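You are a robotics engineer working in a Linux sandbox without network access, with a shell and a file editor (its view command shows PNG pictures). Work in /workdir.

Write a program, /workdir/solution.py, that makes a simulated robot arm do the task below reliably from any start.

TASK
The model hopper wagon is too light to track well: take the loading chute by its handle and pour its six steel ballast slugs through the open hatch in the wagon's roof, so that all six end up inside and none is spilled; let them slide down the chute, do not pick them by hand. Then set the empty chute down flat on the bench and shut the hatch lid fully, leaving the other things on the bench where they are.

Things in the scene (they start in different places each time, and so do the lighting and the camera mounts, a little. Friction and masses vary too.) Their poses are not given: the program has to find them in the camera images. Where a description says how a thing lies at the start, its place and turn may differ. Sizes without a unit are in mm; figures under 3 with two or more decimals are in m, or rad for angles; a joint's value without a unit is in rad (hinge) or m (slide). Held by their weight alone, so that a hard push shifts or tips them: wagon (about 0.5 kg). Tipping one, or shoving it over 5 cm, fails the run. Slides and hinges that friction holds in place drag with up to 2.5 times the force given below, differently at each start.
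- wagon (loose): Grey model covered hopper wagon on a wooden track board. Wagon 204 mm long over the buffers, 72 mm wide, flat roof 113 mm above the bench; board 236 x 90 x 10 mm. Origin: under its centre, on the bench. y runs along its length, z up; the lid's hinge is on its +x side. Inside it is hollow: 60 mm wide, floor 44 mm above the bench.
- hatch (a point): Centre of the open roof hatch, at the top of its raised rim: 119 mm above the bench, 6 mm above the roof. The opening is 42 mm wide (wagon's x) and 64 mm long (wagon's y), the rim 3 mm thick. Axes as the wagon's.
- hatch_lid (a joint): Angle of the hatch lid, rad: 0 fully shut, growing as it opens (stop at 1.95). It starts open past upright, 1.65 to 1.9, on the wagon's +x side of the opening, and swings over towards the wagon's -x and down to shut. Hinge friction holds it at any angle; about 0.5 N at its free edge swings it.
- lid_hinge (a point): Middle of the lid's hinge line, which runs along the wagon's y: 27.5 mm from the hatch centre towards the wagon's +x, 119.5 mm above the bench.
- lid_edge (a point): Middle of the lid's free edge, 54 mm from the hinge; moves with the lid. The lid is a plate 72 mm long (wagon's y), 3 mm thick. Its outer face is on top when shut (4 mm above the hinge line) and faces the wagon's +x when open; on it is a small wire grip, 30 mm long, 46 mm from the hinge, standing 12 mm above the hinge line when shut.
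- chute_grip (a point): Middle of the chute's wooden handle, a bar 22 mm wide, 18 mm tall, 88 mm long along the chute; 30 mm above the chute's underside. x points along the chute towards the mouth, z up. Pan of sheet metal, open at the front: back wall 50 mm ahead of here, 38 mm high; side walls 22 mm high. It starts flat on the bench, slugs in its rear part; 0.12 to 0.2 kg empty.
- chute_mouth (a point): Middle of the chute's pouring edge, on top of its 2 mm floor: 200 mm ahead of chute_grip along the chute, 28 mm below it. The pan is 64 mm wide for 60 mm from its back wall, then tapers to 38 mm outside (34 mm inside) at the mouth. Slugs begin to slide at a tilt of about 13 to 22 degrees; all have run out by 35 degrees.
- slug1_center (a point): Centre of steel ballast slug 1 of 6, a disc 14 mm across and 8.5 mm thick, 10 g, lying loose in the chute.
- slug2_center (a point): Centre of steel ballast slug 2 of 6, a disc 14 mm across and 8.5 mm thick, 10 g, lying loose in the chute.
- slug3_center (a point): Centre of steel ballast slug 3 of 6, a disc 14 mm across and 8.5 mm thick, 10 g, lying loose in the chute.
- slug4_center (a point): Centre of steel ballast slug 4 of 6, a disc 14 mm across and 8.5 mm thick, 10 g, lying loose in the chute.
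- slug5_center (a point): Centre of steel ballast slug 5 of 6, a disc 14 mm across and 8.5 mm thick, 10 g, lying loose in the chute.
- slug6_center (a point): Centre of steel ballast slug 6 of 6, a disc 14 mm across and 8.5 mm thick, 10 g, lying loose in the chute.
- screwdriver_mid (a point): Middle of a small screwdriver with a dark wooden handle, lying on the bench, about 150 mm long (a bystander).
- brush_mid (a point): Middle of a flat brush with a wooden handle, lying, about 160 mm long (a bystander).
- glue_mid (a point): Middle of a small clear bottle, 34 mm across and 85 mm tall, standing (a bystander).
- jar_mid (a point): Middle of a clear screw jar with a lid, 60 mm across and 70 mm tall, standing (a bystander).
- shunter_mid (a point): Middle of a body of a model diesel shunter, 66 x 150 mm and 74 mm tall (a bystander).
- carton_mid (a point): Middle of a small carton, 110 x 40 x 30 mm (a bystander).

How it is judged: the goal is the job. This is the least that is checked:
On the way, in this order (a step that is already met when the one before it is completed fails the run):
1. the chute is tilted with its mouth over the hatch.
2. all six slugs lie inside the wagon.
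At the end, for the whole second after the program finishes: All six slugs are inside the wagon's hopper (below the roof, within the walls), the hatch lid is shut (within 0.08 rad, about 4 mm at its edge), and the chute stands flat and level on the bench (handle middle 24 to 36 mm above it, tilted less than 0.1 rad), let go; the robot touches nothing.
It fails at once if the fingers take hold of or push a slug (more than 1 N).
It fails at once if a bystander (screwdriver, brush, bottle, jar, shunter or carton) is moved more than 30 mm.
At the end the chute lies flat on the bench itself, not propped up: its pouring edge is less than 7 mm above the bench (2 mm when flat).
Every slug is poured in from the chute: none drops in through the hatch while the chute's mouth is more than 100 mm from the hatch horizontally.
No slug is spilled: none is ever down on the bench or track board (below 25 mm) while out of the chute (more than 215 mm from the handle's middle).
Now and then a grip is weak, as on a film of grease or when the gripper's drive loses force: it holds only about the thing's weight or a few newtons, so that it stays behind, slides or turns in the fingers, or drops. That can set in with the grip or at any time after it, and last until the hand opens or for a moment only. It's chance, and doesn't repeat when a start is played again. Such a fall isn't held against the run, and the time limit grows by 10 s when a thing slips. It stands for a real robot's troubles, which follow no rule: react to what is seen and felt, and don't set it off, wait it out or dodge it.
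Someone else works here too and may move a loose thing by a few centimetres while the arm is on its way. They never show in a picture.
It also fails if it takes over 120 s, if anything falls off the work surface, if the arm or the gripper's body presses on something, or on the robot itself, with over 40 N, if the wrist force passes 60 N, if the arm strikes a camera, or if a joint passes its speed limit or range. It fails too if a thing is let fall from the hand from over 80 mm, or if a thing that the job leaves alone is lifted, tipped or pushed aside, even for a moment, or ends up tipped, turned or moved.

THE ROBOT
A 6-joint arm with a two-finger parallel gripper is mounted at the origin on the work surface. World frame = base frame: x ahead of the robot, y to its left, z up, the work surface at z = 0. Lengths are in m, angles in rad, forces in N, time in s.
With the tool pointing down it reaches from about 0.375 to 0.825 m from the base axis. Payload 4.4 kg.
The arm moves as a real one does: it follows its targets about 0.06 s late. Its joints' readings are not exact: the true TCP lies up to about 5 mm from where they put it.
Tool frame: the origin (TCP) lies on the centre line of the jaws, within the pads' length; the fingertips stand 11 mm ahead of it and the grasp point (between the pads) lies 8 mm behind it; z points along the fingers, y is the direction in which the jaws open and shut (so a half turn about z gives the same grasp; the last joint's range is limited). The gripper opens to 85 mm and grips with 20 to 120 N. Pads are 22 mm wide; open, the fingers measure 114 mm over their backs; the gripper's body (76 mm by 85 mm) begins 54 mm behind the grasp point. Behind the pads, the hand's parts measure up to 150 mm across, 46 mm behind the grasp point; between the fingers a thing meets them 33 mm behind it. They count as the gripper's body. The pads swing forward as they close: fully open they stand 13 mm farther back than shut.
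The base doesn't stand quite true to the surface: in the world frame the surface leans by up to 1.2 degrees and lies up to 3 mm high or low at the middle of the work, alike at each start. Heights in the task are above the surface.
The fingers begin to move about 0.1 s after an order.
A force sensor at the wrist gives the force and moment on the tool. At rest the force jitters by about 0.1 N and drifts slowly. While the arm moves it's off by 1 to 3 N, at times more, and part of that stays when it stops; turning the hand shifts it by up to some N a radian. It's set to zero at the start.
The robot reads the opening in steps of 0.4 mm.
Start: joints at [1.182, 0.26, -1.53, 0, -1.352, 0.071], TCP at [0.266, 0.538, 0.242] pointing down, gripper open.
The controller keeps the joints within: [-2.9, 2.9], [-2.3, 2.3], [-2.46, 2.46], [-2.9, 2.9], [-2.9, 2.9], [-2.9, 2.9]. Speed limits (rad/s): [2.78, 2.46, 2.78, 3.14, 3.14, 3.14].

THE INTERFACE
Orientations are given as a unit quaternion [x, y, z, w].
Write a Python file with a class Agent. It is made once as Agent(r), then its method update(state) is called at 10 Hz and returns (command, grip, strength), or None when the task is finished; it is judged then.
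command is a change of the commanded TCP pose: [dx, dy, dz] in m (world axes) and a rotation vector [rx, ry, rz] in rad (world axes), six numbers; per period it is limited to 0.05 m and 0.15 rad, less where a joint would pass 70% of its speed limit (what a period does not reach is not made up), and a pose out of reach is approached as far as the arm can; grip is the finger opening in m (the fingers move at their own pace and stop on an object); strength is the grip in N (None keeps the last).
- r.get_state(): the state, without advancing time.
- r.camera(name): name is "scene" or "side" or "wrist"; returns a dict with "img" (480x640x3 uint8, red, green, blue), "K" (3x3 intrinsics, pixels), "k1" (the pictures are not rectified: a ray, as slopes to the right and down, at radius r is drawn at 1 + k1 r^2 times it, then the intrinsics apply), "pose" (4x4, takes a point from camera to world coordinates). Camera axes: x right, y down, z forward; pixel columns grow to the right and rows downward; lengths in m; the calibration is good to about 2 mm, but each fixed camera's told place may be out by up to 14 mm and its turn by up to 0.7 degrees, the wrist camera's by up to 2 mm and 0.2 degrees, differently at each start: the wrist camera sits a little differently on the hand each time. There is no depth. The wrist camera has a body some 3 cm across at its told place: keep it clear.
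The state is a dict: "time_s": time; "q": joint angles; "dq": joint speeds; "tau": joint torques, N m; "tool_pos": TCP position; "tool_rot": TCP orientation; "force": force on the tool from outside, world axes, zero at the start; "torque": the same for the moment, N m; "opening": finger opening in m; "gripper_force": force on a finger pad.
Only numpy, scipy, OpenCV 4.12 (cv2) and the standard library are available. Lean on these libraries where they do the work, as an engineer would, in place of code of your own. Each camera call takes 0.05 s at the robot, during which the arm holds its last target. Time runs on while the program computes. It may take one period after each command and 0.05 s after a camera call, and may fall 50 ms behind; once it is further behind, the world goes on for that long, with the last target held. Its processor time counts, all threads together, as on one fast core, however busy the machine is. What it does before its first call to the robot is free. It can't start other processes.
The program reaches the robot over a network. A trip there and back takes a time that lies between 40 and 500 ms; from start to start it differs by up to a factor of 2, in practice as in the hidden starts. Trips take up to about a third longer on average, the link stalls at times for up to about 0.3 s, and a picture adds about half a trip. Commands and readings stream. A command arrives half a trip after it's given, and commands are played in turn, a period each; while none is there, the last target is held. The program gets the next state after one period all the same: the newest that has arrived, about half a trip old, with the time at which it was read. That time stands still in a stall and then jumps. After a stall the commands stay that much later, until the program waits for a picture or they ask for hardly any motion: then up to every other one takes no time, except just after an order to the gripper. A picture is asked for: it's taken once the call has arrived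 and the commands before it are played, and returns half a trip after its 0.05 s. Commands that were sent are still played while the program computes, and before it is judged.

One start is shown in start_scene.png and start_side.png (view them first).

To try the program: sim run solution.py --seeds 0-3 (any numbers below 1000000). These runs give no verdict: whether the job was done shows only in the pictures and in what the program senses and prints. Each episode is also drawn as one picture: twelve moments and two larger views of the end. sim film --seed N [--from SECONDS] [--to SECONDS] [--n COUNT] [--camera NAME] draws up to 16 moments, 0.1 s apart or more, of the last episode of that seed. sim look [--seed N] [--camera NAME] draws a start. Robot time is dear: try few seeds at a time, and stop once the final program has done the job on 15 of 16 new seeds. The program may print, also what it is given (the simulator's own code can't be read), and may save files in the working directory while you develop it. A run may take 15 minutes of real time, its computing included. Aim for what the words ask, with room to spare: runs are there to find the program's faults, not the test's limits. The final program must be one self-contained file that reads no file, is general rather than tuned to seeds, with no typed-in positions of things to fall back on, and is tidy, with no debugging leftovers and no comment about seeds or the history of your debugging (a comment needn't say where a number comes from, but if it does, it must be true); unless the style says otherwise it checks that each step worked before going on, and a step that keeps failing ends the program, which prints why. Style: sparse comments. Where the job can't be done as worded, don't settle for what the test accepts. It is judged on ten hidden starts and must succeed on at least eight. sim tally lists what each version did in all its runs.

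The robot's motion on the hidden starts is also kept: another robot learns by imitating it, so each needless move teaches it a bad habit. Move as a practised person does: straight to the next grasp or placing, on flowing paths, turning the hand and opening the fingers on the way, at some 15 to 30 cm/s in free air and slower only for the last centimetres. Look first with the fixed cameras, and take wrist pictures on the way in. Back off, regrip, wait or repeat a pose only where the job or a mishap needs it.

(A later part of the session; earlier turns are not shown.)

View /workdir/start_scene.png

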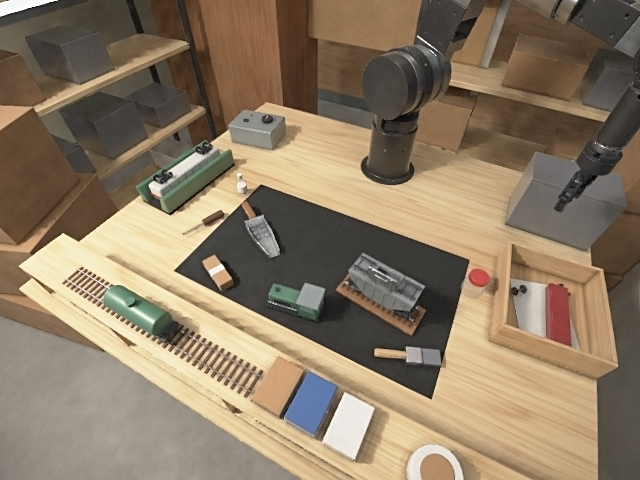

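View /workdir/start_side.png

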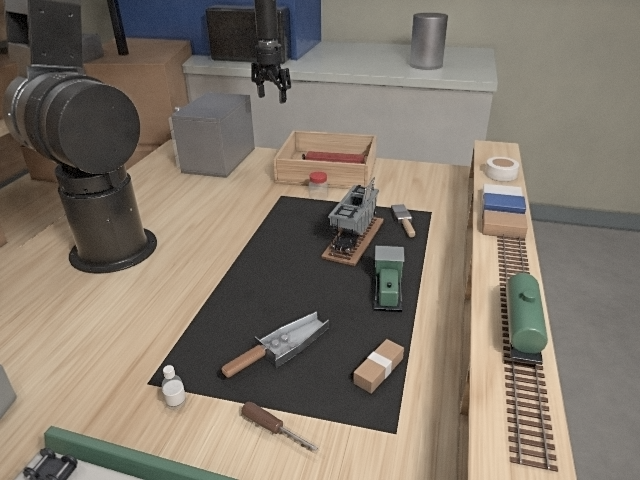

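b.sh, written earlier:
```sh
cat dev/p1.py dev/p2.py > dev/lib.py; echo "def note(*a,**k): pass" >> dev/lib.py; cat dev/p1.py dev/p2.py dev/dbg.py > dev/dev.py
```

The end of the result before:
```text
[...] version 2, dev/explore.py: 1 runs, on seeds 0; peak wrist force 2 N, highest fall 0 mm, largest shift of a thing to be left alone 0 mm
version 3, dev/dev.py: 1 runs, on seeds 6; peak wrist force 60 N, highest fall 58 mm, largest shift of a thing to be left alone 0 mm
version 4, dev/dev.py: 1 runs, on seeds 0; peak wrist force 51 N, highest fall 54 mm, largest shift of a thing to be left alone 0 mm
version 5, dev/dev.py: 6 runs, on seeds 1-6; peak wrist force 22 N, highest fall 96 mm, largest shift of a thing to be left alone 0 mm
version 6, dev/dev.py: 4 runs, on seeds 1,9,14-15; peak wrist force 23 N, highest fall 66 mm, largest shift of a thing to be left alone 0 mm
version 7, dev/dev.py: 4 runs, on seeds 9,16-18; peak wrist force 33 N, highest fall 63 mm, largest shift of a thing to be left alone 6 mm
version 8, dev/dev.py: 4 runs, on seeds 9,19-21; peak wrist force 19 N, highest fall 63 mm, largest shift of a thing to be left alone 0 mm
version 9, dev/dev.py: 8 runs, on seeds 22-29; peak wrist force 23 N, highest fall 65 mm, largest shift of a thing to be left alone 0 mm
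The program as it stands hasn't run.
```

View /workdir/pics/film_45_24.png

View /workdir/pics/film_45_25.png

```bash
cd /workdir; cat dev/dbg.py; cat dev/b.sh; python3 -c "
import cv2;print(cv2.imread('pics/film_45_24.png').shape)"
```

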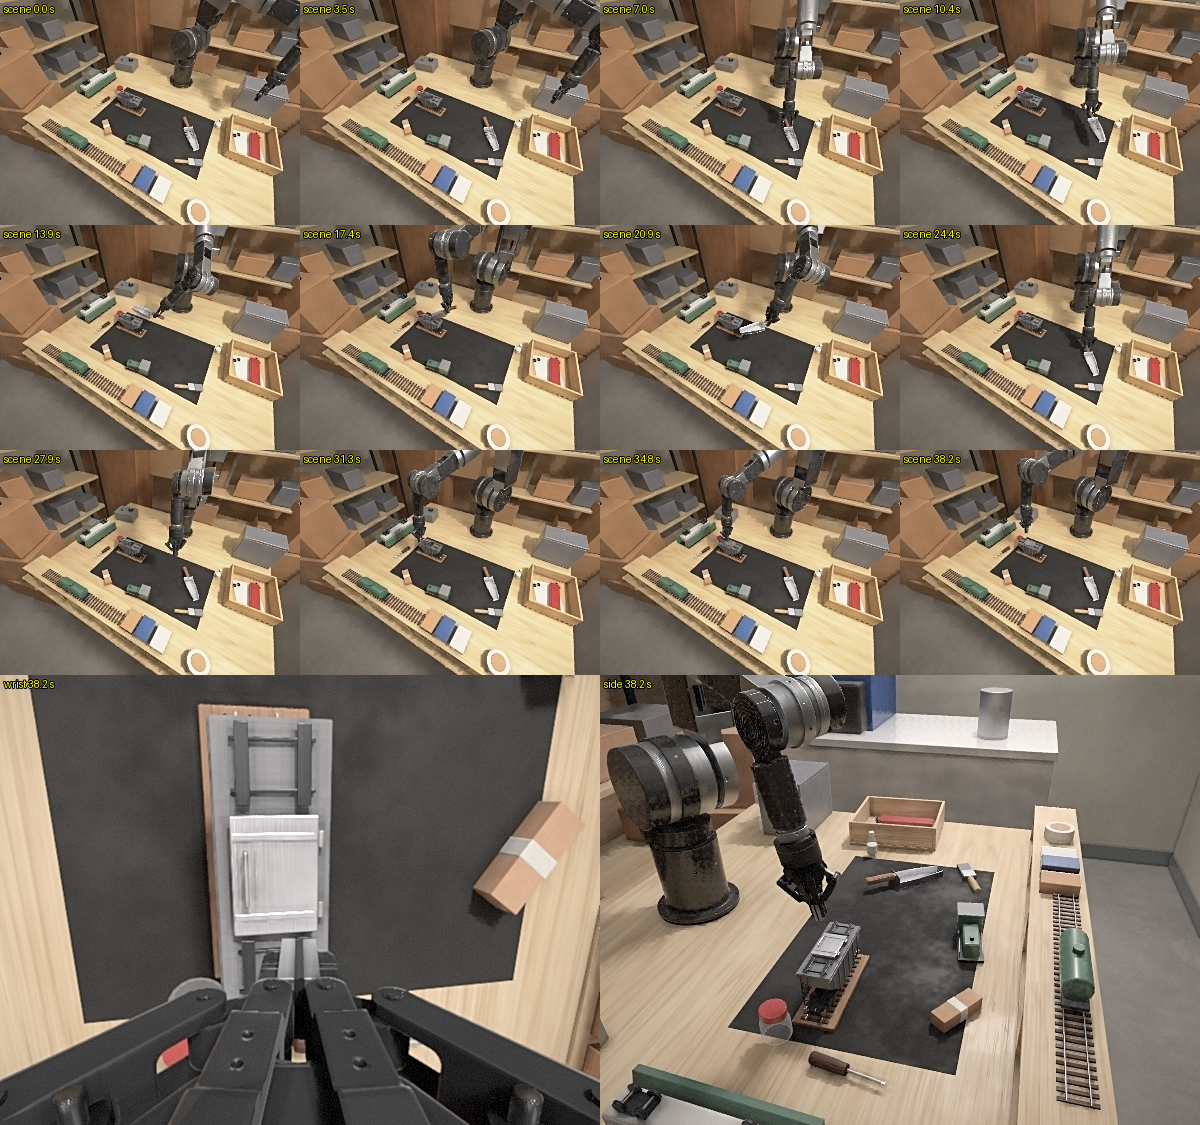

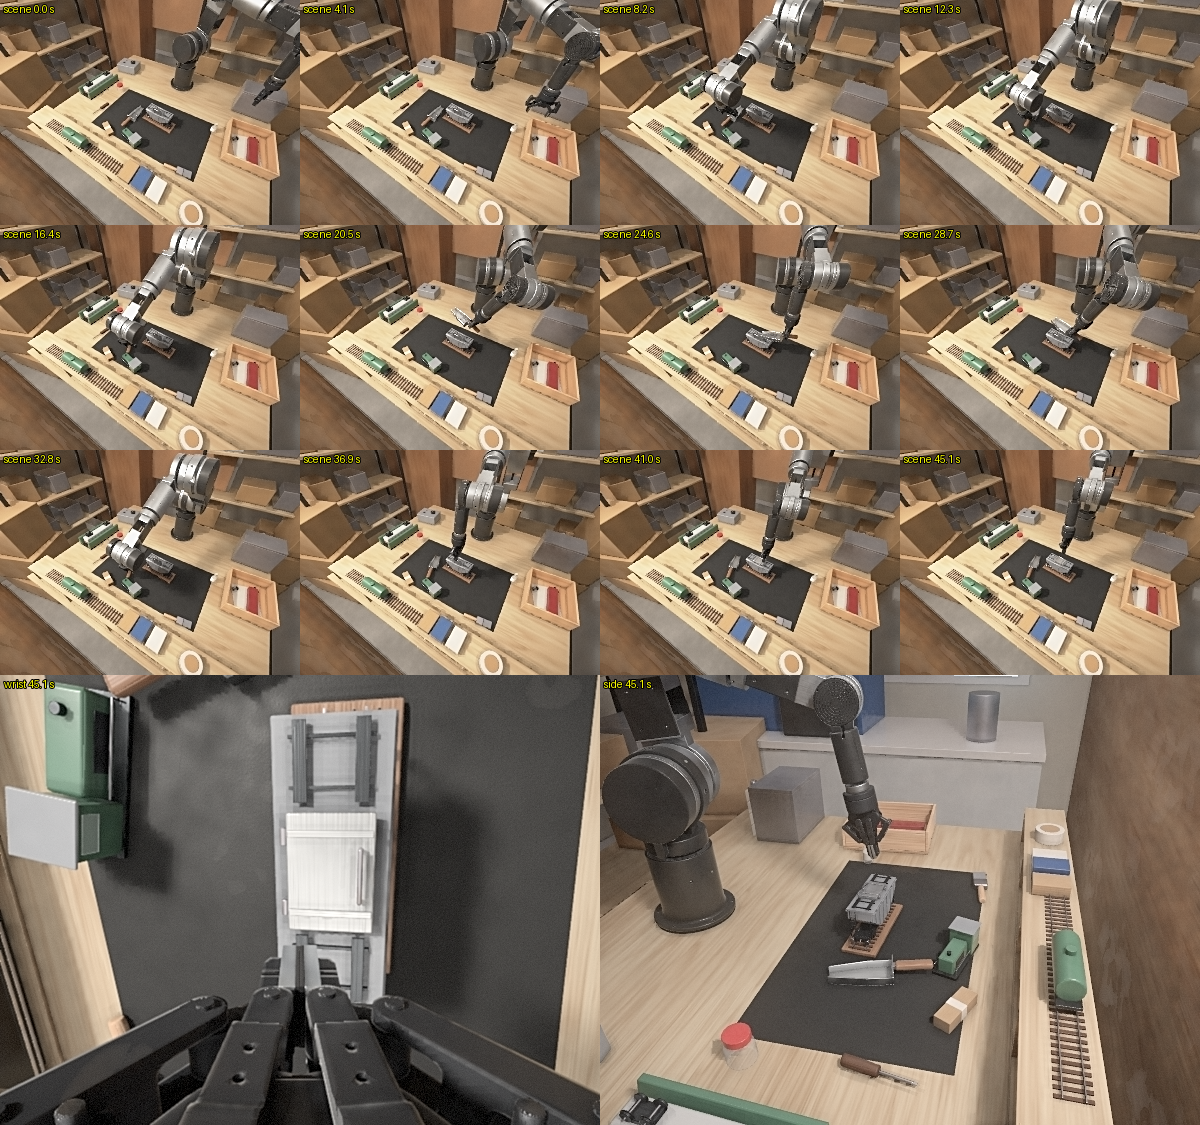

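```text


import pickle
AG=[None];N=[0];_k=0
while True:
    try: F=open('/workdir/data/r%03d.pkl'%_k,'xb');break
    except FileExistsError: _k+=1
def put(k,v): pickle.dump((k,v),F);F.flush()
def _f(a):
    if isinstance(a,np.ndarray) and a.shape==(4,4): return '[%.1f %.1f %.1f | %.1f %.1f %.1f]'%(*a[:3,3]*1000,*Rotation.from_matrix(a[:3,:3]).as_euler('ZYX',degrees=True))
    return '%.3g'%a if isinstance(a,(float,np.floating)) else str(a)
def note(tag,*a,draw=()):
    ag=AG[0];print('%.1f'%ag.state['time_s'],tag,*map(_f,a))
    put('notes',dict(tag=tag,t=ag.state['time_s'],a=a,draw=draw,shot=N[0]-1 if draw else None,held=getattr(ag,'held',None),wagon=getattr(ag,'wagon',None),opening=ag.state['opening']))
class _R:
    def __init__(s,r): s.r=r
    def get_state(s): return s.r.get_state()
    def camera(s,n):
        c=s.r.camera(n);put('shots',dict(c,name=n));N[0]+=1;return c
def _w(name,fn):
    o=globals()[name]
    def g(*a,**k):
        r=o(*a,**k);fn(r,*a);return r
    globals()[name]=g
_w('locate',lambda r,p,g,e,*_:note('chute' if e is CHUTE_EDGES else 'wagon',r.pose if e is CHUTE_EDGES else level(r.pose,HATCH),r.count,r.share,'from',g,draw=[(r.pose,e)]))
_w('locate_in_hand',lambda r,p,g:note('hand',np.linalg.inv(p.pose@np.linalg.inv(MOUNT)@grasp_offset(AG[0].lean))@r.pose,r.count,r.share,*(['mouth',np.linalg.inv(AG[0].wagon)@r.pose@frame(MOUTH)] if dip(r.pose)>.4 else []),draw=[(r.pose,CHUTE_EDGES)]))
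_w('find_on_bench',lambda r,p,*a:note('glance',r[0],r[1]) if len(p)==1 and AG[0].state['time_s']>3 else 0)
_w('lid_evidence',lambda r,p,w,a:note('lid',r) if a[0]<1 else 0)
_A=Agent
class Agent(_A):
    def __init__(s,r): AG[0]=s;print('log',_k);_A.__init__(s,_R(r))
    def plan_grasp(s,near=None):
        _A.plan_grasp(s,near);note('plan',s.lean/DEG,s.swing/DEG,wagon_gaps(s.grasp,hand_spheres(s.opening),s.wagon).min(),bystander_gaps(s.grasp,hand_spheres(s.opening),s.obstacles).min())
    def creep(s,*a):
        z=s.pose[2];t=s.state['time_s'];r=yield from _A.creep(s,*a);note('creep',r,(s.pose[2]-z)/MM,s.state['time_s']-t);return r
    def update(s,st):
        o=_A.update(s,st);put('steps',(st,s.pose.copy(),s.opening))
        return o
cat solution.py dev/dbg.py > dev/dev.py; cp solution.py dev/lib.py; cp solution.py dev/p1.py
(1125, 1200, 3)
```

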